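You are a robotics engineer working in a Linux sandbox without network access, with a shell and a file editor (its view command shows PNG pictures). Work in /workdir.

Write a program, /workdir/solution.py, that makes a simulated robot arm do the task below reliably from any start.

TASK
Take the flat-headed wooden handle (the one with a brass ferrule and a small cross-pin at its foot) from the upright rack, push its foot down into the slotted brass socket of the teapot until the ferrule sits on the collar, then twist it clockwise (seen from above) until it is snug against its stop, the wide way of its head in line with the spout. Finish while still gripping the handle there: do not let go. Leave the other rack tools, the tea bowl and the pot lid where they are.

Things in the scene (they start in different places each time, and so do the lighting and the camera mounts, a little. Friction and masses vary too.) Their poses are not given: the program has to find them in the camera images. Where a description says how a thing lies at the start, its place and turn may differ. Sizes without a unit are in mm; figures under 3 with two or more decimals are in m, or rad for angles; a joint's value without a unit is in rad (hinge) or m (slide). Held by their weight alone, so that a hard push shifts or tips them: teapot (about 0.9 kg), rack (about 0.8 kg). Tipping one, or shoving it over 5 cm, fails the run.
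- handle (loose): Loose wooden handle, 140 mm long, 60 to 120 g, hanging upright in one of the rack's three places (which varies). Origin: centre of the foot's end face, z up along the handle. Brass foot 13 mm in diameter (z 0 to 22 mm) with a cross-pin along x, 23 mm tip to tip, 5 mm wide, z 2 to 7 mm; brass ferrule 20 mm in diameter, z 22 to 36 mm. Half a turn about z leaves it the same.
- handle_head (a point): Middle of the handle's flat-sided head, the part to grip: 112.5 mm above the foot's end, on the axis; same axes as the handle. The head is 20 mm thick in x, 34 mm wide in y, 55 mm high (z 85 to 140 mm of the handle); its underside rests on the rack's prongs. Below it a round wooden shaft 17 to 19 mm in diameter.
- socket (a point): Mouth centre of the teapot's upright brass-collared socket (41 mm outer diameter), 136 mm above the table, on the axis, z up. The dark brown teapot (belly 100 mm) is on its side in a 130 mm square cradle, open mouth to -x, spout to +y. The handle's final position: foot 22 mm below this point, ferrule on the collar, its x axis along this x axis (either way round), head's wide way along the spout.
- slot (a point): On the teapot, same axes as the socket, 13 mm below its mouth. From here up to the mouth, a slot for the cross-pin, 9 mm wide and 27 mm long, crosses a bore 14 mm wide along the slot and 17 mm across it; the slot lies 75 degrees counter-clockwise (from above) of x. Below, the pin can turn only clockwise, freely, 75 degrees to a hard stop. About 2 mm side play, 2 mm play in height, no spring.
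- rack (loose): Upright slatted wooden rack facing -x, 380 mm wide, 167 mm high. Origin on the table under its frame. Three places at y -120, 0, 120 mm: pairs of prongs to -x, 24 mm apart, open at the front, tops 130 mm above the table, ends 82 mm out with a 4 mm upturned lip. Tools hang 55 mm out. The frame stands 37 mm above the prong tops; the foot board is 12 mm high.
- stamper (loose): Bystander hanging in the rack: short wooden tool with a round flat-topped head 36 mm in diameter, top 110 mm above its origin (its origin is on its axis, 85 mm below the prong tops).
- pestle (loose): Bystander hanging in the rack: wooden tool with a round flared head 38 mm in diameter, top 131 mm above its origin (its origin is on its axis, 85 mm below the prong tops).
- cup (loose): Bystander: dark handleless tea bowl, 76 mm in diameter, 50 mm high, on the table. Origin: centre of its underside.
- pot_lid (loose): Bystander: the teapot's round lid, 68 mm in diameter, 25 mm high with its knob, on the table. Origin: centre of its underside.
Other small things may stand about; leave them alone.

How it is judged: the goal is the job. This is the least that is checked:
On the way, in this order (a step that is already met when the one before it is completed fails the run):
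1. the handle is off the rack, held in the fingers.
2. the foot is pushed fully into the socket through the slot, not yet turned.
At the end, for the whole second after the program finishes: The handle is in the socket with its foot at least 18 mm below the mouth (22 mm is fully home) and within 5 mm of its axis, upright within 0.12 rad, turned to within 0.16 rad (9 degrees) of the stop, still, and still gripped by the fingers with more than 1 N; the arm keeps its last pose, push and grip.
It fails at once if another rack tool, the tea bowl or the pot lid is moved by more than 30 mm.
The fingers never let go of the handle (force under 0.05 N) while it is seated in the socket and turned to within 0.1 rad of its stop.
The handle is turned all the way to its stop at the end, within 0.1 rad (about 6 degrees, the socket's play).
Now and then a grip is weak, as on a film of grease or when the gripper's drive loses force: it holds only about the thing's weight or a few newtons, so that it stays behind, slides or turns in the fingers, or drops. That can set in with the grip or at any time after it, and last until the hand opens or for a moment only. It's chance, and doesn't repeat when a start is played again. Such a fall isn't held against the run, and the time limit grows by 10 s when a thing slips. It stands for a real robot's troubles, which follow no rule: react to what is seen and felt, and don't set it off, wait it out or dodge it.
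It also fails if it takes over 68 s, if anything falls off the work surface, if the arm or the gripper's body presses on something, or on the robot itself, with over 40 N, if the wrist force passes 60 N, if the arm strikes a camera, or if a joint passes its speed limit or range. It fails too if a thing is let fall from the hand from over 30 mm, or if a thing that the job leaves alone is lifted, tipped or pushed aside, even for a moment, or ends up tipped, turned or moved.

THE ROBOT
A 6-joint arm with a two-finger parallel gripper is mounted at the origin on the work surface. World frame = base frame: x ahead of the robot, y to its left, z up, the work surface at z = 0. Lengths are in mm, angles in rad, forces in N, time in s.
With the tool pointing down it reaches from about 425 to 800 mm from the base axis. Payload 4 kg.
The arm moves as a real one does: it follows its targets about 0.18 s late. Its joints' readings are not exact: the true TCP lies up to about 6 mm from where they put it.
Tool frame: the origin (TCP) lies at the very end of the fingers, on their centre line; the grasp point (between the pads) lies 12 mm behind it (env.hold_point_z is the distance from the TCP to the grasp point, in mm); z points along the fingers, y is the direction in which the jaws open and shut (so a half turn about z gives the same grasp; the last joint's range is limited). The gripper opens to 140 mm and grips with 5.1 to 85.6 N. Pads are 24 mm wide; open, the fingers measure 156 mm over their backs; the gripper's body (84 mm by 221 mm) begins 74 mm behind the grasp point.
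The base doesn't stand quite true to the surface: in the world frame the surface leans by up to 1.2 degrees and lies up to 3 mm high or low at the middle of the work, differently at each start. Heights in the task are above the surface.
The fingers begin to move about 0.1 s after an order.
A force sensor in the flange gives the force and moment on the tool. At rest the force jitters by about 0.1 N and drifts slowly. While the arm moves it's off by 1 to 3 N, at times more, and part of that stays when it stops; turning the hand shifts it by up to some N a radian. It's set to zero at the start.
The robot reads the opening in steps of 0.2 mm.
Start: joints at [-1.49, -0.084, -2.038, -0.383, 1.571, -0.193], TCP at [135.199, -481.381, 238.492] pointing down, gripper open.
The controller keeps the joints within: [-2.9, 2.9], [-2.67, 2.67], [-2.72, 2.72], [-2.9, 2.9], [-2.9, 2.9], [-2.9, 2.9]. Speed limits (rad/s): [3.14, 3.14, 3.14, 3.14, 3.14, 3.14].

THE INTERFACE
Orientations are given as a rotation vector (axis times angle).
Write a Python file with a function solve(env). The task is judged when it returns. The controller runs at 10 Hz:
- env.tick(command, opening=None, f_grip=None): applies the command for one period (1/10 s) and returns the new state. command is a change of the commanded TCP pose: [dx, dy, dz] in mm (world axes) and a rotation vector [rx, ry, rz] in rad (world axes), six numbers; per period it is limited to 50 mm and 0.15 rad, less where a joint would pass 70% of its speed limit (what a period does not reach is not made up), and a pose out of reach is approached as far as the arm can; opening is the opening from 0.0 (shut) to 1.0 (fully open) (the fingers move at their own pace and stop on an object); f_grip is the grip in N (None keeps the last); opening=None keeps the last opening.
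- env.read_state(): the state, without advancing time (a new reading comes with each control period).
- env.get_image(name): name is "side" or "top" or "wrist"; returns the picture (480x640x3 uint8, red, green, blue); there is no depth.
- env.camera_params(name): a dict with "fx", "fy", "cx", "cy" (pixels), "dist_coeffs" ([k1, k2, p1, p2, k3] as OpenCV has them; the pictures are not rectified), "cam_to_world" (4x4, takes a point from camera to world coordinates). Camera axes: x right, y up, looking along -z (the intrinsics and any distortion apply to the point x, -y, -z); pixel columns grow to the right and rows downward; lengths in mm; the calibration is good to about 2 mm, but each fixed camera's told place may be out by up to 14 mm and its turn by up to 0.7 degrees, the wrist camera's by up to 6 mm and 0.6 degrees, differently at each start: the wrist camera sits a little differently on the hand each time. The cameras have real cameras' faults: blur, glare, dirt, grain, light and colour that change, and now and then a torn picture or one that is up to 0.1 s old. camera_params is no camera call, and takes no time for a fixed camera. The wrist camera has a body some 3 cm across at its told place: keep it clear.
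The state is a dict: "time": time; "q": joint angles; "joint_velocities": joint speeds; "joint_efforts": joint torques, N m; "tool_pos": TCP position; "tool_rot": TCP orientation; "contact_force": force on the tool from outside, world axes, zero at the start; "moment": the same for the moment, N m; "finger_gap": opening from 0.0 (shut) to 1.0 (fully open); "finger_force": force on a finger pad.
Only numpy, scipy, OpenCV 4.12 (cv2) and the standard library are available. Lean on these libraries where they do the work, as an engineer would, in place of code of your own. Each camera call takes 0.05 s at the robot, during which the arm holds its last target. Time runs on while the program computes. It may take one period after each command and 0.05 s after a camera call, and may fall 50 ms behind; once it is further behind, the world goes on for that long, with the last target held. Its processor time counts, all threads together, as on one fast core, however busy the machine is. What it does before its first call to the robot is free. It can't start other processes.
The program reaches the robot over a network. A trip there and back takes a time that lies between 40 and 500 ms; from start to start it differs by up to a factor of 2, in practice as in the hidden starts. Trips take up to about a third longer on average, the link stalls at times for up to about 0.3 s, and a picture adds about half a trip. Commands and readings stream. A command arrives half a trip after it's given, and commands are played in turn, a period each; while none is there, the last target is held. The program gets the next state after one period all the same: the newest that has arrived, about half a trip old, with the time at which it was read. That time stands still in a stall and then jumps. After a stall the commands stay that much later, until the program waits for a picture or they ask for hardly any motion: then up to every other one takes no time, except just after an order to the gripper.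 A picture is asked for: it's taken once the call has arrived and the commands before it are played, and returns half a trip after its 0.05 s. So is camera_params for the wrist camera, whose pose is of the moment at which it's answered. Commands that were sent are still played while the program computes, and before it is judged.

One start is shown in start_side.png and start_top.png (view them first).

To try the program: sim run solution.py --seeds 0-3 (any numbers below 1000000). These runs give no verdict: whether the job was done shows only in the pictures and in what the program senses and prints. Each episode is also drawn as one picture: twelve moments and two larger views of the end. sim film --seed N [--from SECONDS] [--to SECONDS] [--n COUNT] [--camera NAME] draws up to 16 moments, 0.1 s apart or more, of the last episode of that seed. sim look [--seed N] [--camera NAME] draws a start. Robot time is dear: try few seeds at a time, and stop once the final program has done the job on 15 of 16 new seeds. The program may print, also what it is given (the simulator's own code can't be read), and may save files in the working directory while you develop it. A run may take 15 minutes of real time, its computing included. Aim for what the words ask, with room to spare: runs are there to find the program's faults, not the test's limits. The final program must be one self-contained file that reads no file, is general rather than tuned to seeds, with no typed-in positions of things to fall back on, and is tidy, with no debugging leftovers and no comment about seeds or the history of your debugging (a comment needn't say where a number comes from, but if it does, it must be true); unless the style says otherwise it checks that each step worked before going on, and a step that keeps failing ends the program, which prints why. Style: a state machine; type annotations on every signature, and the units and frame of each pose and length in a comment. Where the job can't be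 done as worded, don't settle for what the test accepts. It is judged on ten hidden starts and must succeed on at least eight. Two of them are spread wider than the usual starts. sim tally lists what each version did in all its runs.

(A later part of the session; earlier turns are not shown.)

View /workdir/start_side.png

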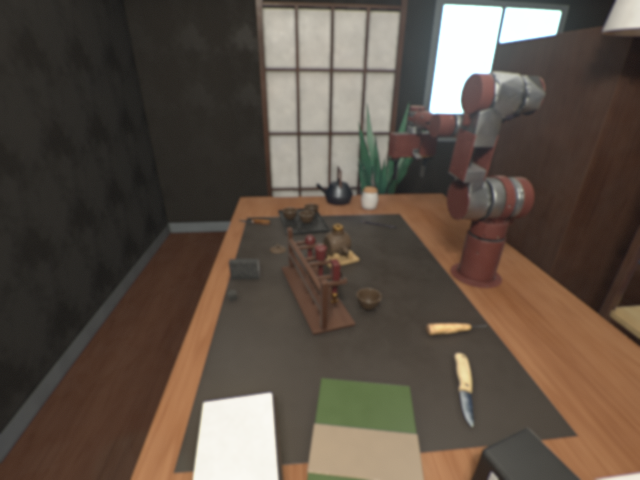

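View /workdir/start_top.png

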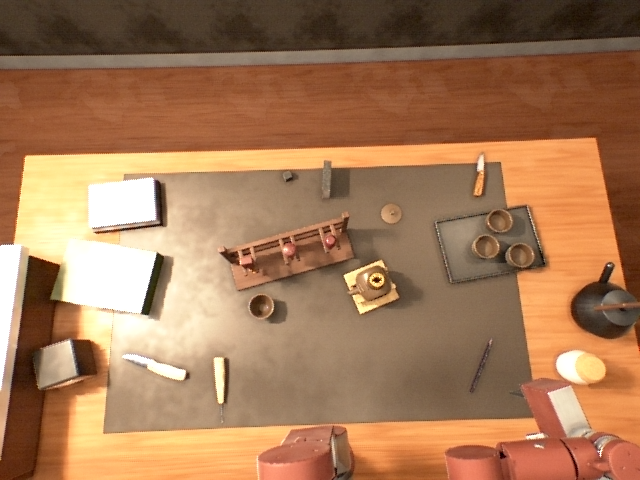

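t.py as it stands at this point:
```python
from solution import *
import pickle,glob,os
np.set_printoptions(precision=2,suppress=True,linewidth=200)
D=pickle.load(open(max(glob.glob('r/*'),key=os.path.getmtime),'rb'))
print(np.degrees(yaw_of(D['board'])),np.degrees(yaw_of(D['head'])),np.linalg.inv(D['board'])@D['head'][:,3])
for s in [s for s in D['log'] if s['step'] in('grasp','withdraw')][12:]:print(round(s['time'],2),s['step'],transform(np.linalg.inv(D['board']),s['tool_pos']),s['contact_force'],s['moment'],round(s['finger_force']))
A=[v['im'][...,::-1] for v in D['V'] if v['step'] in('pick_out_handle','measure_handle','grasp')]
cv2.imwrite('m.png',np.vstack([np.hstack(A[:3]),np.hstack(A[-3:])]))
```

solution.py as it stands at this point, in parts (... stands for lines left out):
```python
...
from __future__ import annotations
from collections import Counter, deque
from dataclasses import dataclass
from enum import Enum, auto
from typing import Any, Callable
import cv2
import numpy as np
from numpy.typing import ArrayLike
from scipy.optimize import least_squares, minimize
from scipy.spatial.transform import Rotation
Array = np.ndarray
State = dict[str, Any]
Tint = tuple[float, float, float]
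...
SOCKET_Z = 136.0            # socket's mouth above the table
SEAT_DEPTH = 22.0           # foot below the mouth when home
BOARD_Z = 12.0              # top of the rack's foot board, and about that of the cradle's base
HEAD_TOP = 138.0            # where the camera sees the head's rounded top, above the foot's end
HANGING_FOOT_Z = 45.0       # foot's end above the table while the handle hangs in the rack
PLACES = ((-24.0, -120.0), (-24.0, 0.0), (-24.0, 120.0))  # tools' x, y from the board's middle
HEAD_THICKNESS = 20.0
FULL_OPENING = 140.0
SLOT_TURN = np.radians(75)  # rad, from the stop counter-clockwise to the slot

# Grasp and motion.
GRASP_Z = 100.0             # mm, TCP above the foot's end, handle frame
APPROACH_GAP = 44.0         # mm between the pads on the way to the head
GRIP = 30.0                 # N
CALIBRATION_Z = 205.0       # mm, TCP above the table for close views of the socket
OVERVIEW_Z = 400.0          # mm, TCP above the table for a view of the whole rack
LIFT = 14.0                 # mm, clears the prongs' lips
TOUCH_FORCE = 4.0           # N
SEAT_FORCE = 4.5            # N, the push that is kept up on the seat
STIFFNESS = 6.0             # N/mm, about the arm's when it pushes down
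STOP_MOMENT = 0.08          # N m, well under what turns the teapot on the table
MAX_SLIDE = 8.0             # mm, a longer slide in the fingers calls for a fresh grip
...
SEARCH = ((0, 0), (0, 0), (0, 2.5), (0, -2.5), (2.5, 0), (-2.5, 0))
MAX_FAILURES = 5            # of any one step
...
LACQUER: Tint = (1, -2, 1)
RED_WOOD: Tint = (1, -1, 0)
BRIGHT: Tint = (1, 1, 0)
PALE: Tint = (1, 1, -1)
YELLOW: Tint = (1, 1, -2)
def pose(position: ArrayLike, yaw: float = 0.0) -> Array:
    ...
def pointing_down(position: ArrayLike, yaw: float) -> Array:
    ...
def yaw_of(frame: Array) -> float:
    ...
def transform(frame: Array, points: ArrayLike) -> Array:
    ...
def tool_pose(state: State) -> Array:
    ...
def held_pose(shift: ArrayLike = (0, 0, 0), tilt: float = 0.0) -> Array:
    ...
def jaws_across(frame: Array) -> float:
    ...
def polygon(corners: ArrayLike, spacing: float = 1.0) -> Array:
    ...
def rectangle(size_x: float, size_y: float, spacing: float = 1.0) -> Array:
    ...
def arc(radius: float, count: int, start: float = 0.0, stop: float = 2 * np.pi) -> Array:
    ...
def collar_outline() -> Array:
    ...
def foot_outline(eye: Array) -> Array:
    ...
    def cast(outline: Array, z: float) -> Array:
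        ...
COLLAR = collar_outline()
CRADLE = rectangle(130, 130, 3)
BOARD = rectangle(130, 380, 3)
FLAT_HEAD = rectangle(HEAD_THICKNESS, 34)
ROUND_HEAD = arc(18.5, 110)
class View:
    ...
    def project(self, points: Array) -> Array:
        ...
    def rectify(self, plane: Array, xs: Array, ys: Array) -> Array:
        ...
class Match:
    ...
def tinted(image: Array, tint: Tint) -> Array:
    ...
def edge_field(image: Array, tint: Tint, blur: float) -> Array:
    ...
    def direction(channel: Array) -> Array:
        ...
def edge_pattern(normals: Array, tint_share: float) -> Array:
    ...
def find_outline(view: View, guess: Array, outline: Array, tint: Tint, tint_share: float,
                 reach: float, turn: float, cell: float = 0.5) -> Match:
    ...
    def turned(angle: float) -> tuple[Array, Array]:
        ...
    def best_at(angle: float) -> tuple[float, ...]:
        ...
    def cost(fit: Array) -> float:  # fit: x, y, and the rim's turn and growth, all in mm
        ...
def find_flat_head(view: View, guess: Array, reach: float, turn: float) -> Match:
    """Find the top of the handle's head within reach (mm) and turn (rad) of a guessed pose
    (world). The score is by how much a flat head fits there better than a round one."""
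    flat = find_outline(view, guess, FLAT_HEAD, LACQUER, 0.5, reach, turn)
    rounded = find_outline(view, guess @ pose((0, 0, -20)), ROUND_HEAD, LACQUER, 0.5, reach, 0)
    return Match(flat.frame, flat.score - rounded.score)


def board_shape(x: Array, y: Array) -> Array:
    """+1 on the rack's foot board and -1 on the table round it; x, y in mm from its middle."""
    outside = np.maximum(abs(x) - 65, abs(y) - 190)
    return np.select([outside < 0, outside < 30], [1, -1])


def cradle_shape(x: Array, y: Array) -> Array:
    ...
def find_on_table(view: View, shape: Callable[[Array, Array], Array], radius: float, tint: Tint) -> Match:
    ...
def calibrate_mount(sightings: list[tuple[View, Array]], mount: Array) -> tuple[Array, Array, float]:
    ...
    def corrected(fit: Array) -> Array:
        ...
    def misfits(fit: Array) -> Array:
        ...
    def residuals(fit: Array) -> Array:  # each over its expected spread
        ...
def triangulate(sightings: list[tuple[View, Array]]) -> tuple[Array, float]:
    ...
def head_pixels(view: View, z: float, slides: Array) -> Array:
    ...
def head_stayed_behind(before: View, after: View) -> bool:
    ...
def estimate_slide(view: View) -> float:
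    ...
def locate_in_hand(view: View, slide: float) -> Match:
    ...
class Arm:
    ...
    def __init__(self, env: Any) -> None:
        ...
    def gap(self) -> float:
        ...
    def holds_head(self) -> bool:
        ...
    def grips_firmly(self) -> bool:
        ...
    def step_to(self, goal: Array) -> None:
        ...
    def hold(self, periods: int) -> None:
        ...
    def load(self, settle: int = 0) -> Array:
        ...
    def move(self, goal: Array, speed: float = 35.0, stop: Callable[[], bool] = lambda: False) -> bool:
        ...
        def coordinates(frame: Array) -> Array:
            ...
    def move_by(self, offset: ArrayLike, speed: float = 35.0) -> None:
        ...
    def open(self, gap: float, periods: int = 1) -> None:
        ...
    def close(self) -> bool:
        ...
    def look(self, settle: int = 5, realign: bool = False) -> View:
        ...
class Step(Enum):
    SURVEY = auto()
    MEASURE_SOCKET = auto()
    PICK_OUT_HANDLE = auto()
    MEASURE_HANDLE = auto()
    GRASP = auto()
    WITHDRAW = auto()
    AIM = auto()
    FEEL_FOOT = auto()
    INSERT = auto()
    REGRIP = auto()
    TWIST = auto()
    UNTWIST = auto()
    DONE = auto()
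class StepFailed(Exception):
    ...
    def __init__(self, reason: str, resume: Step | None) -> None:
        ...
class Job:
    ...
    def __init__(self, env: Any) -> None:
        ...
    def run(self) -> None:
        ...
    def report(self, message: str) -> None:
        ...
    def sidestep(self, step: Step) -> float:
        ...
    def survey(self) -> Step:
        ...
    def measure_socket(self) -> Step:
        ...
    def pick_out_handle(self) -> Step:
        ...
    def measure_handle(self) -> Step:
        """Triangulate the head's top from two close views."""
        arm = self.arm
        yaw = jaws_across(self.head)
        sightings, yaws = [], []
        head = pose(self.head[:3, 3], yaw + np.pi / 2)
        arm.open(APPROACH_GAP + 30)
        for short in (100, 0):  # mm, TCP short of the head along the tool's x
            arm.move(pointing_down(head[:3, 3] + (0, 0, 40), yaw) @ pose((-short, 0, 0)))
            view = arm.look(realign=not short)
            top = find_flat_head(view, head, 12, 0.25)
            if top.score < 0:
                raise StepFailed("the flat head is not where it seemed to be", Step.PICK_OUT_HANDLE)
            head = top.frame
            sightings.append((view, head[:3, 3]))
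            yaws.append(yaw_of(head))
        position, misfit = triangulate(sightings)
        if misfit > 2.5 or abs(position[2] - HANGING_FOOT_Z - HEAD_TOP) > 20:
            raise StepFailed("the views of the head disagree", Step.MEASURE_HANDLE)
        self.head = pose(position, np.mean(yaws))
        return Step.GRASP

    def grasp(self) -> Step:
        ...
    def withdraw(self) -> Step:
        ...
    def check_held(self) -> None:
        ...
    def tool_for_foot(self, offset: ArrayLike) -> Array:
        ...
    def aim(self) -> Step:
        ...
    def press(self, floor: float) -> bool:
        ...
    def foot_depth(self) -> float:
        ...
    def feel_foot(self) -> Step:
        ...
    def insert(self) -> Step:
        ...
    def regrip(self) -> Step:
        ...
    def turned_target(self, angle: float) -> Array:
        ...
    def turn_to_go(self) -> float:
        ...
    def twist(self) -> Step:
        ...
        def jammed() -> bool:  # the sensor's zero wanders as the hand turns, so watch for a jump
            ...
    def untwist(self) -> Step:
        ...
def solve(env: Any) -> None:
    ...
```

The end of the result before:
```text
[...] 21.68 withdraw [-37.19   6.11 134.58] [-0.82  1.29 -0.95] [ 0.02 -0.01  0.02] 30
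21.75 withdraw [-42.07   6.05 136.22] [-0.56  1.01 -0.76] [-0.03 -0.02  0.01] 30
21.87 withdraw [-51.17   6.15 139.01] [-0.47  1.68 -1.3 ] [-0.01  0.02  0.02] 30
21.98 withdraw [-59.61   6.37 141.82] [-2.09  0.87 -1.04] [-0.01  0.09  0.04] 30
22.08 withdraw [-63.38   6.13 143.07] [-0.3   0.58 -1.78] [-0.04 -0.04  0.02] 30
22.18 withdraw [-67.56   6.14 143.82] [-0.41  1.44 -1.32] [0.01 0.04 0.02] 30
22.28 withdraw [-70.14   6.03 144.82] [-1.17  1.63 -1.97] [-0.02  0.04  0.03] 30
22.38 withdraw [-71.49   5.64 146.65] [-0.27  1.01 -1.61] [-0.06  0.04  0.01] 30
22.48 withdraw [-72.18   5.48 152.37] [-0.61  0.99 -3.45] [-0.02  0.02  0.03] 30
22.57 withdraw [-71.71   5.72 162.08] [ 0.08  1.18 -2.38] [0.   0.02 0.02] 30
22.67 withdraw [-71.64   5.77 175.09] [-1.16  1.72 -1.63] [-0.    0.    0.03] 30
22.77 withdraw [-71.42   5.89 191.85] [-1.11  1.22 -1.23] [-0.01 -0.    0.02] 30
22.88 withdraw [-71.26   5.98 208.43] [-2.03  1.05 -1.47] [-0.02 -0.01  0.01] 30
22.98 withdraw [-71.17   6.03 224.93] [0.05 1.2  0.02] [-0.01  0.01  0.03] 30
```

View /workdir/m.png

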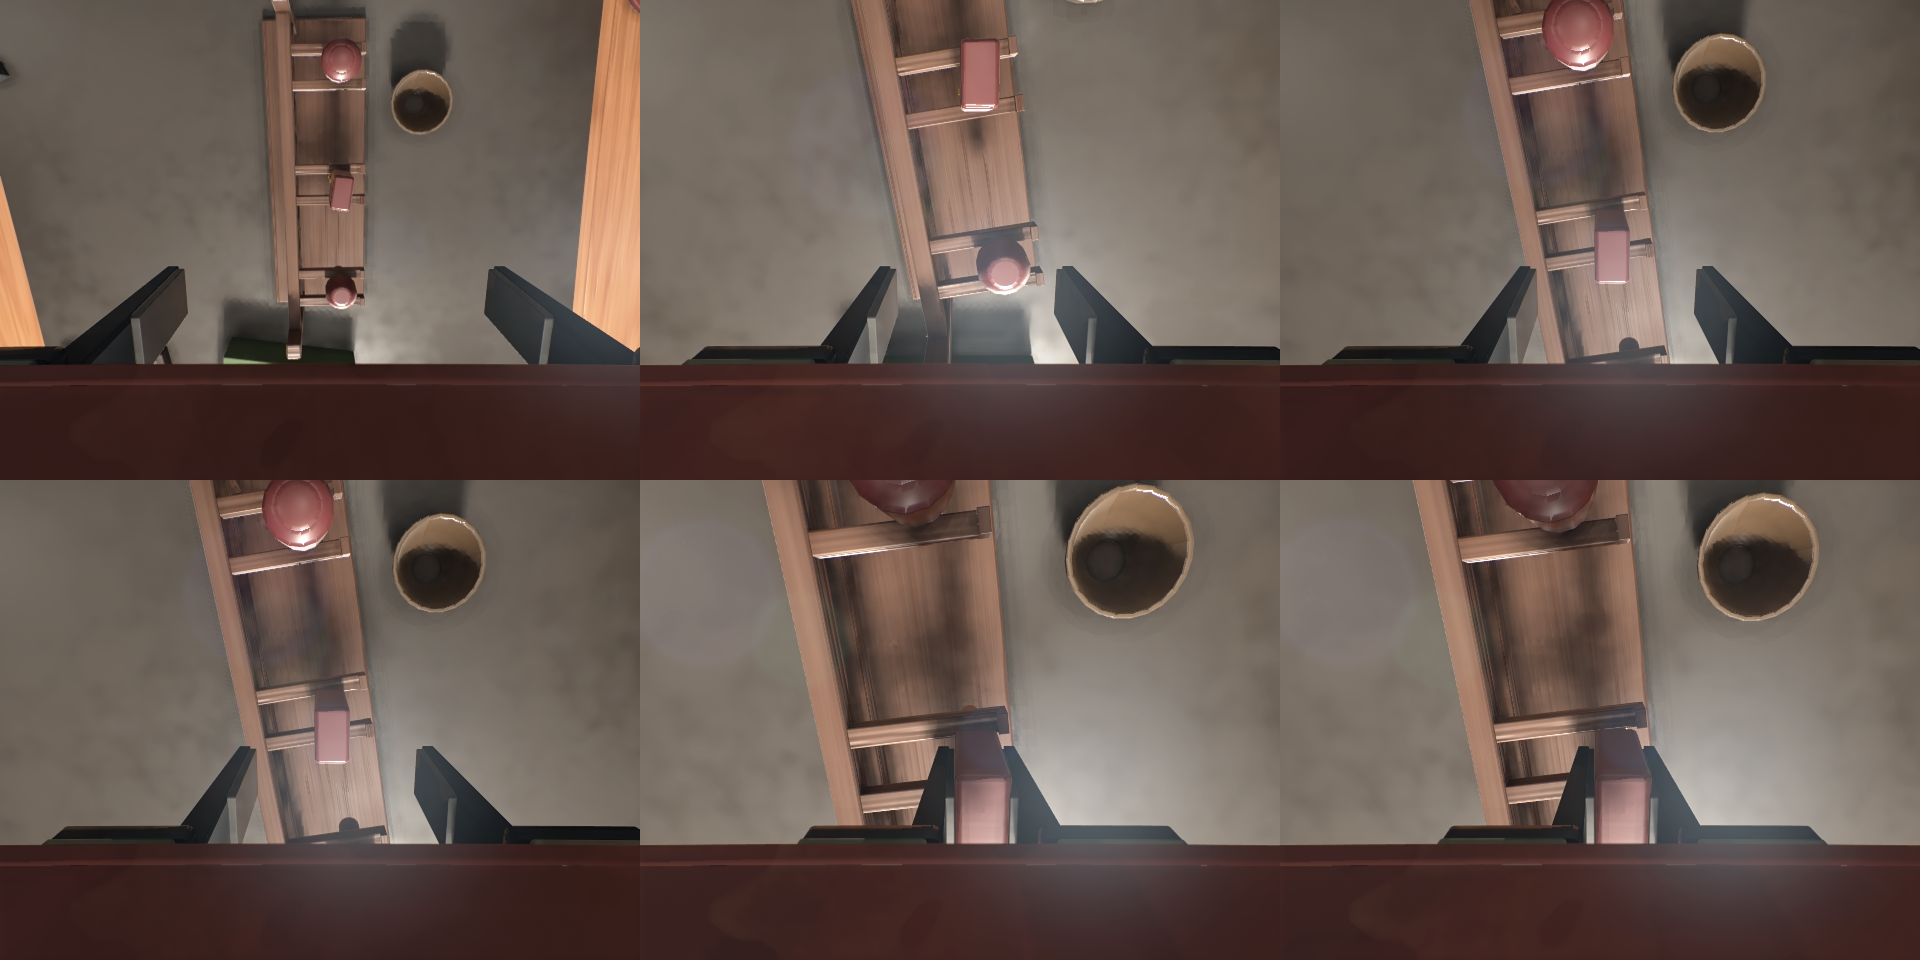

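```bash
cd /workdir; cat > t.py <<'E'
from solution import *
import pickle,glob
np.set_printoptions(precision=2,suppress=True,linewidth=200)
A=[]
for f in sorted(glob.glob('r/*.pk')):
    D=pickle.load(open(f,'rb'));mk=lambda v:View(v['im'],D['cp']['wrist'],tool_pose(v['s']),v['mount'])
    tw=[l for l in D['log'] if l['step']=='twist']
    if not tw or '30537' in f:continue
    g=[v for v in D['V'] if v['step']=='grasp']
    if len(g)<2: continue
    zg=g[-2]['s']['tool_pos'][2];off=tw[0]['tool_pos'][2]-D['mouth'][2,3]+22
    true=zg-off+138
    V=[mk(v) for v in D['V'] if v['step']=='measure_handle'][-2:]
    H=D['head'].copy();H[2,3]=true
    o=[];col=[]
    for v in V:
        m=find_outline(v,H,FLAT_HEAD,LACQUER,.5,12,.25);o.append((np.linalg.inv(H)@m.frame)[1,3])
        x=np.arange(-30,30,.3);im=v.rectify(m.frame,x,x)[...,::-1].astype('u1').copy()
        for p in FLAT_HEAD[::4]:cv2.circle(im,(int((p[1]+30)/.3),int((p[0]+30)/.3)),1,(0,255,0),-1)
        col.append(im)
    A.append(np.vstack(col))
    print(f,'est-true %.1f'%(D['head'][2,3]-true),np.array(o),'S',D['mouth'][2,3].round(1),'camz',V[0].mount[2,3].round(1))
cv2.imwrite('m.png',np.hstack(A))
E
python3 t.py
```

View /workdir/m.png

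```text
r/28539.pk est-true -4.1 [0.61 0.06] S 132.5 camz -181.3
r/29913.pk est-true 1.9 [-0.15  0.62] S 132.1 camz -181.4
r/31958.pk est-true -19.0 [ 4.34 -5.51] S 134.5 camz -180.8
r/32705.pk est-true -3.2 [ 0.5  -0.81] S 137.7 camz -179.9
r/33424.pk est-true -2.1 [ 0.27 -0.61] S 136.1 camz -180.4
r/33627.pk est-true -9.9 [-0.3  -3.03] S 133.7 camz -181.0
r/33868.pk est-true 0.5 [0.02 0.2 ] S 139.5 camz -179.5
r/34681.pk est-true -1.3 [ 0.2  -0.63] S 136.8 camz -180.2
r/35518.pk est-true -7.0 [ 0.85 -2.22] S 137.9 camz -180.0
r/35772.pk est-true 0.3 [-0.01  0.08] S 139.9 camz -179.4
r/36091.pk est-true -5.1 [ 0.55 -1.64] S 133.1 camz -181.1
```

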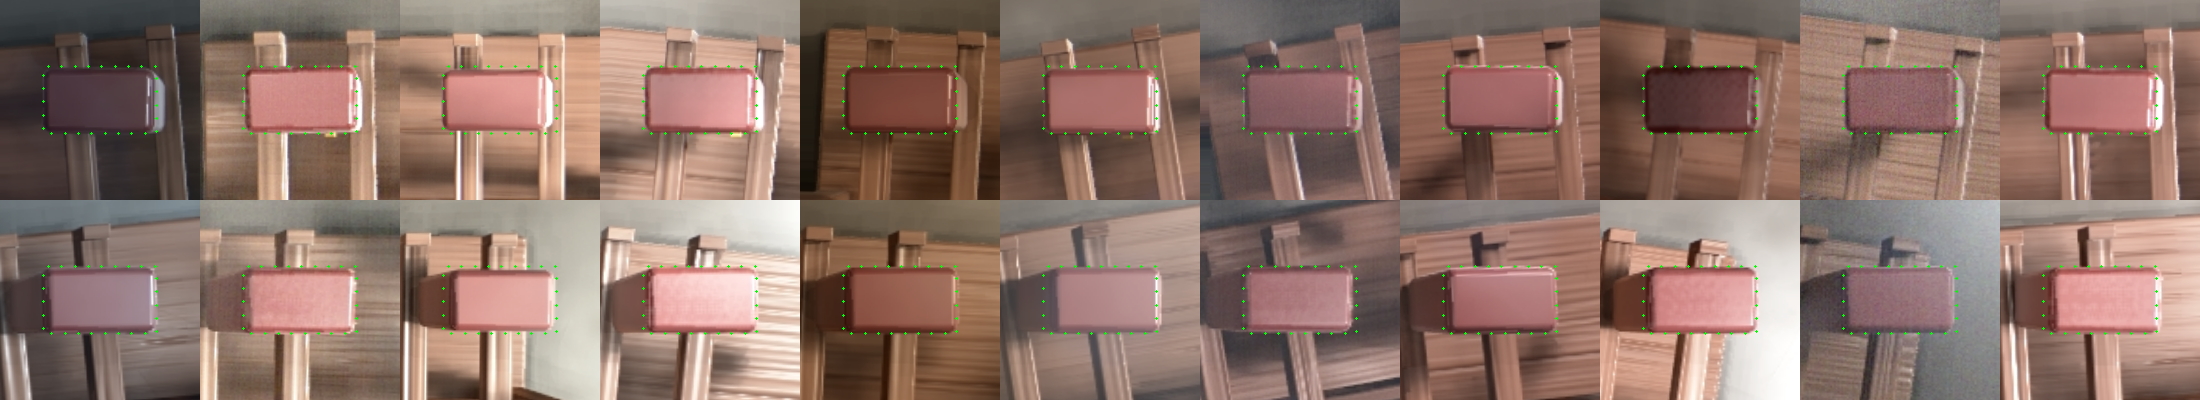

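```bash
cd /workdir; cat > t.py <<'E'
from solution import *
import pickle,glob
np.set_printoptions(precision=1,suppress=True,linewidth=200)
C=[]
for f in sorted(glob.glob('r/*.pk')):
    D=pickle.load(open(f,'rb'));mk=lambda v:View(v['im'],D['cp']['wrist'],tool_pose(v['s']),v['mount'])
    tw=[l for l in D['log'] if l['step']=='twist']
    if not tw or '30537' in f:continue
    zg=min(l['tool_pos'][2] for l in D['log'] if l['step']=='grasp') if ('31958' in f or '31673' in f) else [v for v in D['V'] if v['step']=='grasp'][-2]['s']['tool_pos'][2]
    true=zg-(tw[0]['tool_pos'][2]-D['mouth'][2,3]+22)+138
    C.append((D['head'],true,[mk(v) for v in D['V'] if v['step']=='measure_handle'][-2:]))
def run(name,mko,share,cell=.5):
    E=[]
    for z0 in (178,183,188):
      for H,true,V in C:
        h=H.copy();h[2,3]=z0;S=[]
        for v in V:
            eye=(np.linalg.inv(h)@v.carrier@v.mount)[:3,3]
            h=find_outline(v,h,mko(eye),LACQUER,share,12,.25,cell).frame;S.append((v,h[:3,3]))
        E.append(triangulate(S)[0][2]-true)
    E=np.array(E);print(name,share,cell,'mean %.1f sd %.1f min %.1f max %.1f'%(E.mean(),E.std(),E.min(),E.max()),E[len(C):2*len(C)])
def far(eye):return FLAT_HEAD[FLAT_HEAD[:,3]*np.sign(eye[1])>-.5]
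def box(eye):
    c=np.array([(10,17),(-10,17),(-10,-17),(10,-17.)]);b=eye[:2]+(c-eye[:2])*eye[2]/(eye[2]+51)
    return polygon(cv2.convexHull(np.vstack([c,b]).astype('f4'))[:,0])
for sh in (.2,.5,.8,1):
    run('full',lambda e:FLAT_HEAD,sh);run('far ',far,sh);run('box ',box,sh);run('both',lambda e:np.vstack([box(e),FLAT_HEAD]),sh)
E
python3 t.py
```

```text
full 0.2 0.5 mean -1.6 sd 3.1 min -10.5 max 2.7 [  0.1   0.9   2.2   0.2  -1.3   0.7  -1.5  -3.7   0.5  -7.    1.  -10.2]
far  0.2 0.5 mean -2.4 sd 6.0 min -7.1 max 25.4 [-6.7 -2.3  1.8 -6.  -3.2  7.8 -5.5  0.1 -3.2 -7.1 -4.9 -5.2]
box  0.2 0.5 mean -3.5 sd 4.4 min -17.7 max 2.0 [ -1.5  -1.1  -2.2 -15.4  -1.2  -0.6  -6.5  -5.8  -1.5  -6.1  -2.3  -0.9]
both 0.2 0.5 mean -1.6 sd 2.5 min -9.7 max 3.6 [-0.9 -1.4  1.4 -4.5 -1.1 -0.  -4.  -4.8 -0.8 -4.3  0.1 -0.2]
full 0.5 0.5 mean -2.7 sd 3.1 min -10.1 max 1.9 [ -1.6   0.7   0.7  -4.1  -2.   -0.1 -10.1   0.5  -1.7  -7.1   0.6  -4.9]
far  0.5 0.5 mean -3.0 sd 3.1 min -7.6 max 3.0 [-5.3  2.5  3.  -5.4 -5.3 -1.2 -5.9 -0.5 -2.1 -7.1 -3.7 -4.8]
box  0.5 0.5 mean -2.4 sd 3.0 min -11.9 max 3.7 [ 2.   0.5 -0.2 -8.3 -2.3 -1.2 -3.3 -2.4 -2.5 -3.9 -1.8 -5.9]
both 0.5 0.5 mean -0.8 sd 2.3 min -6.1 max 2.2 [ 0.4  2.   1.6 -0.1 -1.8 -0.5  1.2 -1.4 -0.5 -6.1  0.1 -4. ]
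full 0.8 0.5 mean -2.6 sd 2.5 min -7.3 max 1.2 [-3.3  1.1 -0.  -3.5 -2.  -0.9 -7.3  0.5 -2.  -6.7 -0.8 -4.5]
far  0.8 0.5 mean -2.6 sd 2.4 min -6.8 max 2.3 [-3.4 -1.8  2.3 -4.3 -4.6 -1.2 -5.6 -0.7  0.  -6.7 -0.6 -3.8]
box  0.8 0.5 mean -2.2 sd 2.9 min -9.2 max 3.6 [-0.8  0.2  3.6 -9.2 -1.9  1.9 -3.2 -3.3  0.1 -4.1 -1.8 -2.9]
both 0.8 0.5 mean -1.4 sd 3.2 min -12.6 max 3.0 [-2.2  2.8  1.4  0.  -3.7  0.1  3.  -2.3 -1.1 -6.1 -1.1 -4. ]
full 1 0.5 mean -2.9 sd 2.1 min -7.6 max 0.8 [-2.8  0.5 -0.2 -4.1 -4.2 -1.4 -3.9  0.8 -2.8 -6.3 -1.3 -5.3]
far  1 0.5 mean -1.4 sd 2.0 min -5.2 max 1.4 [-1.8  0.6  1.1  0.1 -3.9  0.1 -3.3 -0.3 -1.2 -4.7  0.1 -4.1]
box  1 0.5 mean -2.4 sd 2.8 min -9.2 max 3.5 [-1.1 -0.3  3.5 -9.2 -2.7  1.3 -2.6 -4.2 -0.9 -4.9 -1.1 -3.6]
both 1 0.5 mean -2.4 sd 2.7 min -12.9 max 2.4 [-2.2  2.4  1.2 -3.2 -2.8 -1.  -3.3 -2.4 -2.2 -5.4 -1.7 -4.1]
```

```bash
cd /workdir; python3 - <<'E'
s=open('solution.py').read()
def rep(a,b):
    global s
    assert s.count(a)==1,a
    s=s.replace(a,b)
rep("GRASP_Z = 100.0             # mm, TCP above the foot's end, handle frame","GRASP_Z = 106.0             # mm, TCP above the foot's end, handle frame; 21 clear of the prongs")
rep("def board_shape(",'''def refine_head(view: View, head: Array) -> Array:
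    """A more exact pose (world) of the head's top, by colour alone and without the edge that
    faces the camera, which blends into the side below it."""
    eye = (np.linalg.inv(head) @ view.carrier @ view.mount)[:3, 3]  # mm, head's frame
    clear_edges = FLAT_HEAD[FLAT_HEAD[:, 3] * np.sign(eye[1]) > -0.5]
    return find_outline(view, head, clear_edges, LACQUER, 1.0, 6, 0.15).frame


def board_shape(''')
rep("            head = top.frame\n","            head = refine_head(view, top.frame)\n")
open('solution.py','w').write(s)
t=open('t.py').read()
t=t[:t.index("def far")].replace("find_outline(v,h,mko(eye),LACQUER,share,12,.25,cell).frame","refine_head(v,find_flat_head(v,h,12,.25).frame)")+"run('new',None,1)\n"
open('t.py','w').write(t)
E
python3 t.py; cat solution.py harness.py > dev.py; sim run dev.py --seeds 203 | grep -v drawn;  sim run dev.py --seeds 213| grep -v drawn; sim tally | tail -1
```

```text
new 1 0.5 mean -1.7 sd 1.9 min -4.9 max 1.5 [-2.1 -1.5  0.7 -2.4 -3.9  0.1 -4.2 -0.  -0.5 -4.9 -0.2 -4.8]
seed 203: ran (39.86 s, 0.63 s of it while the program computed)
  peaks (forces smoothed over 0.04 s; joint_speed as a share of its limit): {'wrist_N': 15.96, 'joint_speed': 0.59}
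  printed:
    [0.1] survey 0.76[465. 250.]-4 0.73[ 585. -115.]-12 
    [10.7] measure_socket 0.91 0.79 0.61 0.79 0.80 S[ 588.2  -130.09  133.69] mis0.20 
    [13.5] pick_out_handle 0.63 0.29 0.60 0.55 0.34 0.29 0.52 
    [17.2] measure_handle 0.48 0.22 0.92 0.54 0.21 0.91 H[440.33 244.45 172.48] mis0.60 
    [21.1] grasp behind=False 
    [22.9] withdraw 
    [28.5] aim slide-4.0 0.75[ 0.65 -1.35] foot[  1.4   -0.65 101.99] 0.74[ 0.71 -0.31] 
    [33.4] insert foot@[  0.27  -1.35 -21.31] yaw0.0 Fz6.8 Mz-0.03 ff30.0 sl-4.0
    [38.4] twist 0.78[ 1.39 -1.72] foot@[ -0.62  -0.22 -21.42] yaw-77.7 Fz6.3 Mz0.25 ff30.0 sl-4.0
     38.4 s  done: the handle is held against its stop
    key 33627
1 run
seed 213: ran (39.06 s, 0.57 s of it while the program computed)
  peaks (forces smoothed over 0.04 s; joint_speed as a share of its limit): {'wrist_N': 14.91, 'joint_speed': 0.53}
  printed:
    [0.1] survey 0.81[565. 110.]-4 0.57[ 545. -220.]-4 
    [10.8] measure_socket 0.74 0.65 0.55 0.63 0.53 S[ 551.84 -224.79  136.84] mis0.14 
    [13.4] pick_out_handle 0.41 0.54 0.19 0.30 0.47 0.32 0.46 
    [17.0] measure_handle 0.63 0.26 0.89 0.51 0.22 0.89 H[544.31  -7.84 182.66] mis0.50 
    [20.9] grasp behind=False 
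    [22.8] withdraw 
    [27.6] aim slide-1.0 0.75[1.02 0.23] foot[ -0.23  -1.02 105.  ] 0.56[ 1.3  -0.26] 
    [32.6] insert foot@[ -0.02  -1.49 -22.09] yaw0.0 Fz6.6 Mz0.01 ff29.9 sl-1.0
    [37.5] twist 0.74[2.06 0.1 ] foot@[  0.17  -0.13 -22.25] yaw-77.3 Fz8.4 Mz0.20 ff29.9 sl-1.0
     37.5 s  done: the handle is held against its stop
    key 32746
1 run
The program as it stands hasn't run.
```

```bash
cd /workdir; sim tally | tail -3; sim run solution.py --seeds 300-307 | grep -v drawn; sim tally | tail -1
```

```text
version 13, dev.py: 1 runs, on seeds 203; peak wrist force 11 N, highest fall 0 mm, largest shift of a thing to be left alone 13 mm
version 14, dev.py: 2 runs, on seeds 203,213; peak wrist force 16 N, highest fall 0 mm, largest shift of a thing to be left alone 0 mm
The program as it stands hasn't run.
seed 300: ran (40.03 s, 0.46 s of it while the program computed)
  peaks (forces smoothed over 0.04 s; joint_speed as a share of its limit): {'wrist_N': 16.5, 'joint_speed': 0.46}
  printed:
     38.5 s  done: the handle is held against its stop
seed 301: ran (37.82 s, 0.62 s of it while the program computed)
  peaks (forces smoothed over 0.04 s; joint_speed as a share of its limit): {'wrist_N': 12.74, 'joint_speed': 0.54}
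  printed:
     36.4 s  done: the handle is held against its stop
seed 302: ran (40.58 s, 0.87 s of it while the program computed)
  peaks (forces smoothed over 0.04 s; joint_speed as a share of its limit): {'wrist_N': 15.98, 'joint_speed': 0.44}
  printed:
     39.0 s  done: the handle is held against its stop
seed 303: ran (39.54 s, 0.92 s of it while the program computed)
  peaks (forces smoothed over 0.04 s; joint_speed as a share of its limit): {'wrist_N': 14.57, 'joint_speed': 0.44}
  printed:
     38.1 s  done: the handle is held against its stop
seed 304: ran (38.53 s, 0.47 s of it while the program computed)
  peaks (forces smoothed over 0.04 s; joint_speed as a share of its limit): {'wrist_N': 11.29, 'joint_speed': 0.67}
  printed:
     37.1 s  done: the handle is held against its stop
seed 305: ran (38.17 s, 0.61 s of it while the program computed)
  peaks (forces smoothed over 0.04 s; joint_speed as a share of its limit): {'wrist_N': 15.41, 'joint_speed': 0.51}
  printed:
     36.7 s  done: the handle is held against its stop
seed 306: ran (37.63 s, 0.57 s of it while the program computed)
  peaks (forces smoothed over 0.04 s; joint_speed as a share of its limit): {'wrist_N': 15.29, 'joint_speed': 0.62}
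  printed:
     36.2 s  done: the handle is held against its stop
seed 307: ran (38.57 s, 0.53 s of it while the program computed)
  peaks (forces smoothed over 0.04 s; joint_speed as a share of its limit): {'wrist_N': 14.87, 'joint_speed': 0.53}
  printed:
     37.1 s  done: the handle is held against its stop
8 run
version 15, solution.py as it stands: 8 runs, on seeds 300-307; peak wrist force 16 N, highest fall 0 mm, largest shift of a thing to be left alone 0 mm
```

```bash
cd /workdir; sim run solution.py --seeds 308-315 | grep -v drawn; sim tally | tail -1; python3 -c "
import cv2,numpy as np,glob
A=[cv2.imread(glob.glob(f'pics/film_*_{k}.png')[0])[675:] for k in range(300,316)]
A=[np.hstack([a[60:360,170:430],a[70:370,690:1070]]) for a in A]+[np.zeros((300,640,3),'u1')]*2
cv2.imwrite('m.png',np.vstack([np.hstack(A[i:i+3]) for i in range(0,18,3)]))"; sed -n 1,135p solution.py
```

View /workdir/m.png

```text
seed 308: ran (40.58 s, 0.53 s of it while the program computed)
  peaks (forces smoothed over 0.04 s; joint_speed as a share of its limit): {'wrist_N': 17.04, 'joint_speed': 0.53}
  printed:
     39.1 s  done: the handle is held against its stop
seed 309: ran (38.61 s, 0.48 s of it while the program computed)
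  peaks (forces smoothed over 0.04 s; joint_speed as a share of its limit): {'wrist_N': 10.16, 'joint_speed': 0.58}
  printed:
     37.2 s  done: the handle is held against its stop
seed 310: ran (39.28 s, 0.53 s of it while the program computed)
  peaks (forces smoothed over 0.04 s; joint_speed as a share of its limit): {'wrist_N': 14.45, 'joint_speed': 0.57}
  printed:
     37.8 s  done: the handle is held against its stop
seed 311: ran (44.48 s, 0.62 s of it while the program computed)
  peaks (forces smoothed over 0.04 s; joint_speed as a share of its limit): {'wrist_N': 18.69, 'joint_speed': 0.56}
  printed:
     34.3 s  INSERT failed: the grip is weak or the handle has slid in it
     43.0 s  done: the handle is held against its stop
seed 312: ran (40.55 s, 0.6 s of it while the program computed)
  peaks (forces smoothed over 0.04 s; joint_speed as a share of its limit): {'wrist_N': 15.88, 'joint_speed': 0.5}
  printed:
     39.1 s  done: the handle is held against its stop
seed 313: ran (42.67 s, 0.53 s of it while the program computed)
  peaks (forces smoothed over 0.04 s; joint_speed as a share of its limit): {'wrist_N': 15.73, 'joint_speed': 0.55}
  printed:
     32.7 s  INSERT failed: the grip is weak or the handle has slid in it
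     41.2 s  done: the handle is held against its stop
seed 314: ran (38.35 s, 0.56 s of it while the program computed)
  peaks (forces smoothed over 0.04 s; joint_speed as a share of its limit): {'wrist_N': 15.7, 'joint_speed': 0.55}
  printed:
     36.9 s  done: the handle is held against its stop
seed 315: ran (38.61 s, 0.56 s of it while the program computed)
  peaks (forces smoothed over 0.04 s; joint_speed as a share of its limit): {'wrist_N': 14.02, 'joint_speed': 0.6}
  printed:
     37.2 s  done: the handle is held against its stop
8 run
version 15, solution.py as it stands: 16 runs, on seeds 300-315; peak wrist force 19 N, highest fall 0 mm, largest shift of a thing to be left alone 0 mm
"""Take the flat-headed handle from the rack, seat it in the teapot's socket and twist it home.

The top camera gives the rough places of the rack and the teapot. The wrist camera, whose mount
is first calibrated on the socket, gives the exact ones and the handle's pose in the fingers.
The force sensor finds the seat and the stop.

Lengths are in mm, angles in rad, forces in N and moments in N m. A pose is a 4x4 matrix that
takes points from a thing's own frame to the world frame, unless its comment names another frame.
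An offset multiplied onto a pose from the right is in that pose's frame, from the left in the world's.
"""
from __future__ import annotations

from collections import Counter, deque
from dataclasses import dataclass
from enum import Enum, auto
from typing import Any, Callable

import cv2
import numpy as np
from numpy.typing import ArrayLike
from scipy.optimize import least_squares, minimize
from scipy.spatial.transform import Rotation

Array = np.ndarray
State = dict[str, Any]
Tint = tuple[float, float, float]

# Sizes of the things, mm.
SOCKET_Z = 136.0            # socket's mouth above the table
SEAT_DEPTH = 22.0           # foot below the mouth when home
BOARD_Z = 12.0              # top of the rack's foot board, and about that of the cradle's base
HEAD_TOP = 138.0            # where the camera sees the head's rounded top, above the foot's end
HANGING_FOOT_Z = 45.0       # foot's end above the table while the handle hangs in the rack
PLACES = ((-24.0, -120.0), (-24.0, 0.0), (-24.0, 120.0))  # tools' x, y from the board's middle
HEAD_THICKNESS = 20.0
FULL_OPENING = 140.0
SLOT_TURN = np.radians(75)  # rad, from the stop counter-clockwise to the slot

# Grasp and motion.
GRASP_Z = 106.0             # mm, TCP above the foot's end, handle frame; 21 clear of the prongs
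APPROACH_GAP = 44.0         # mm between the pads on the way to the head
GRIP = 30.0                 # N
CALIBRATION_Z = 205.0       # mm, TCP above the table for close views of the socket
OVERVIEW_Z = 400.0          # mm, TCP above the table for a view of the whole rack
LIFT = 14.0                 # mm, clears the prongs' lips
TOUCH_FORCE = 4.0           # N
SEAT_FORCE = 4.5            # N, the push that is kept up on the seat
STIFFNESS = 6.0             # N/mm, about the arm's when it pushes down
STOP_MOMENT = 0.08          # N m, well under what turns the teapot on the table
MAX_SLIDE = 8.0             # mm, a longer slide in the fingers calls for a fresh grip
# Aim offsets for successive tries at the slot: mm, x and y of the slot's frame.
SEARCH = ((0, 0), (0, 0), (0, 2.5), (0, -2.5), (2.5, 0), (-2.5, 0))
MAX_FAILURES = 5            # of any one step

# Weights on log(red, green, blue) that make a material stand out in any light.
LACQUER: Tint = (1, -2, 1)
RED_WOOD: Tint = (1, -1, 0)
BRIGHT: Tint = (1, 1, 0)
PALE: Tint = (1, 1, -1)
YELLOW: Tint = (1, 1, -2)


# ---------------------------------------------------------------- geometry

def pose(position: ArrayLike, yaw: float = 0.0) -> Array:
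    """Upright pose at a position (mm), turned about z (rad)."""
    result = np.eye(4)
    result[:3, :3] = Rotation.from_euler("z", yaw).as_matrix()
    result[:3, 3] = position
    return result


def pointing_down(position: ArrayLike, yaw: float) -> Array:
    """Tool pose (world) with the TCP at a position (mm) and the tool's x axis at a yaw (rad)."""
    return pose(position, yaw) @ np.diag([1.0, -1.0, -1.0, 1.0])


def yaw_of(frame: Array) -> float:
    """Heading (rad) of a pose's x axis."""
    return float(np.arctan2(frame[1, 0], frame[0, 0]))


def transform(frame: Array, points: ArrayLike) -> Array:
    """Points (mm) taken from a pose's own frame to its parent frame."""
    return np.asarray(points) @ frame[:3, :3].T + frame[:3, 3]


def tool_pose(state: State) -> Array:
    """Tool pose (world) as the joints read it."""
    result = pose(state["tool_pos"])
    result[:3, :3] = Rotation.from_rotvec(state["tool_rot"]).as_matrix()
    return result


def held_pose(shift: ArrayLike = (0, 0, 0), tilt: float = 0.0) -> Array:
    """Handle's pose in the tool frame: the planned grasp, shifted (mm, tool frame) and tilted
    (rad) about the jaws' axis through the TCP."""
    slip = pose(shift)
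    slip[:3, :3] = Rotation.from_euler("y", tilt).as_matrix()
    return slip @ pointing_down((0, 0, GRASP_Z), -np.pi / 2)


def jaws_across(frame: Array) -> float:
    """Tool yaw (rad) that closes the jaws along a pose's x axis, clear of the last joint's limit."""
    yaw = yaw_of(frame) - np.pi / 2
    bearing = np.arctan2(frame[1, 3], frame[0, 3])
    return yaw + np.pi if bearing - yaw > 2.65 else yaw


# ---------------------------------------------------------------- outlines
# An outline has one row per edge point: x, y (mm) and the unit normal into the material.

def polygon(corners: ArrayLike, spacing: float = 1.0) -> Array:
    """Outline of a counter-clockwise polygon; corners and spacing in mm."""
    corners = np.asarray(corners, float)
    rows = []
    for start, edge in zip(corners, np.roll(corners, -1, axis=0) - corners):
        length = np.linalg.norm(edge)
        count = max(int(length / spacing), 1)
        rows += [[*(start + edge * (i + 0.5) / count), -edge[1] / length, edge[0] / length]
                 for i in range(count)]
    return np.array(rows)


def rectangle(size_x: float, size_y: float, spacing: float = 1.0) -> Array:
    """Outline of a centred rectangle; sizes and spacing in mm."""
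    return polygon(np.array([(1, 1), (-1, 1), (-1, -1), (1, -1)]) * (size_x / 2, size_y / 2), spacing)


def arc(radius: float, count: int, start: float = 0.0, stop: float = 2 * np.pi) -> Array:
    """Outline of part of a disc's rim; radius in mm, start and stop in rad."""
    angles = start + (stop - start) * (np.arange(count) + 0.5) / count
    outward = np.c_[np.cos(angles), np.sin(angles)]
    return np.c_[radius * outward, -outward]
```

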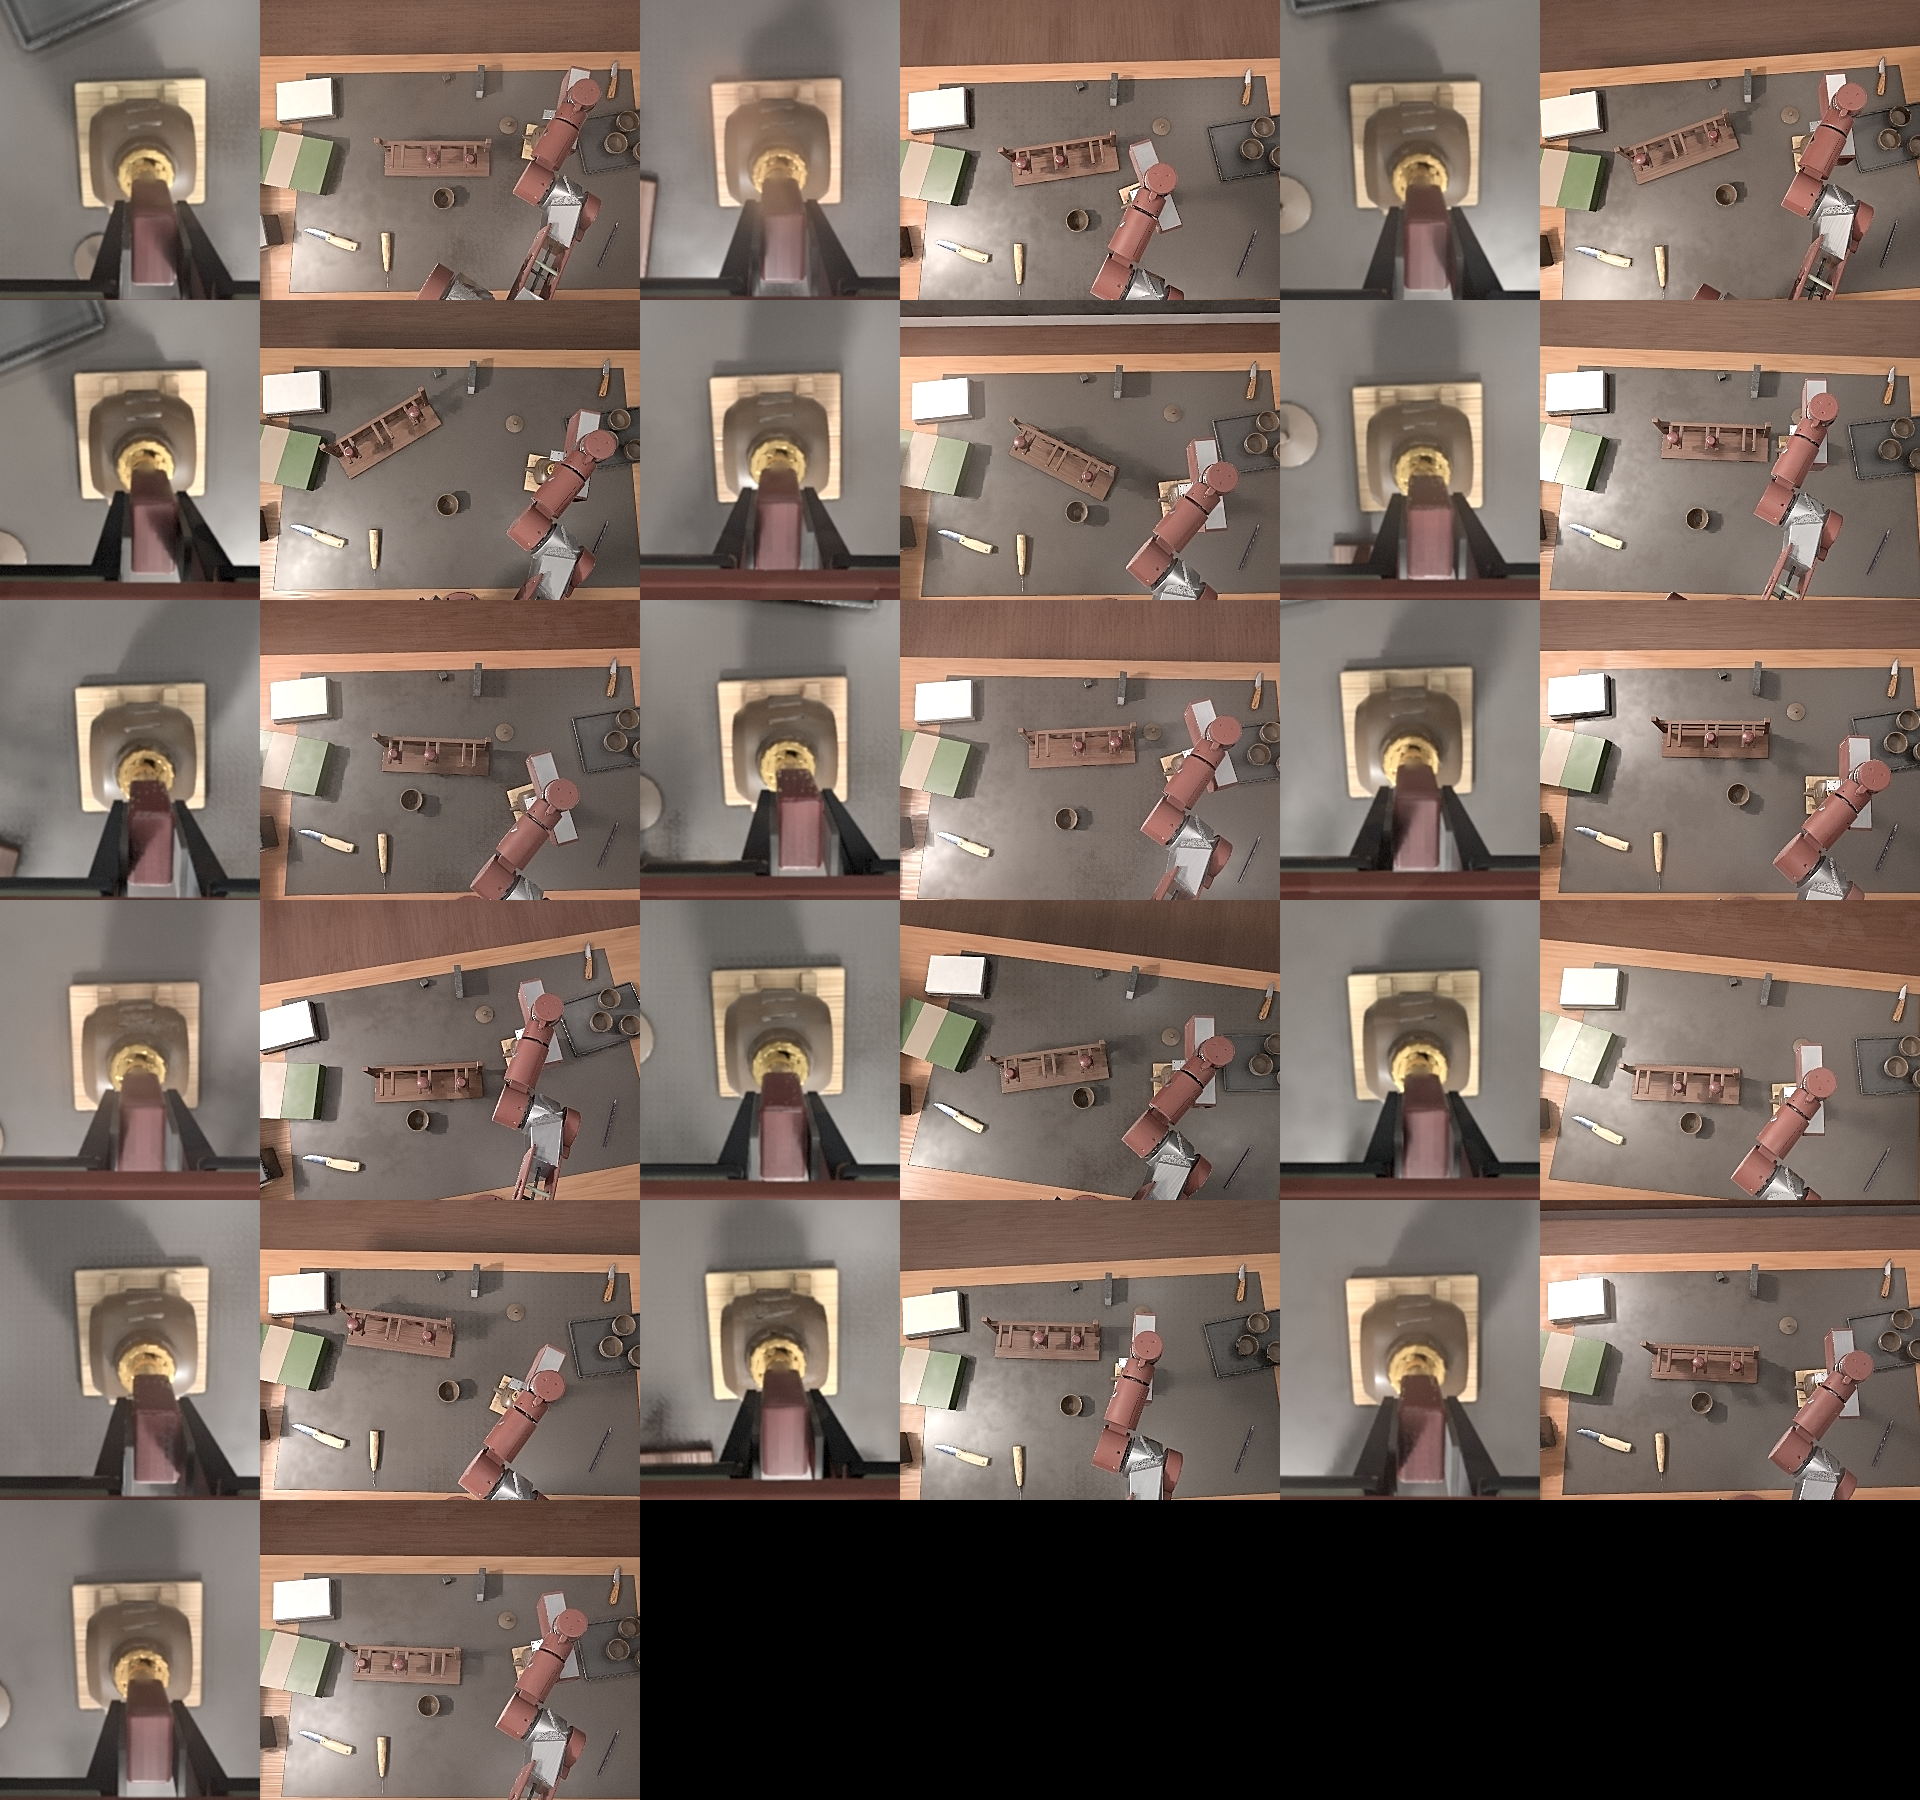

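```bash
cd /workdir; rm -rf d r tops __pycache__ c1.py c2.py lib.py lib2.py probe.py t.py dev.py harness.py f[A-D].py films.txt m.png m2.png; ls; sim tally solution.py | tail -1
```

```text
pics
solution.py
start_side.png
start_top.png
version 15, solution.py as it stands: 16 runs, on seeds 300-315; peak wrist force 19 N, highest fall 0 mm, largest shift of a thing to be left alone 0 mm
```

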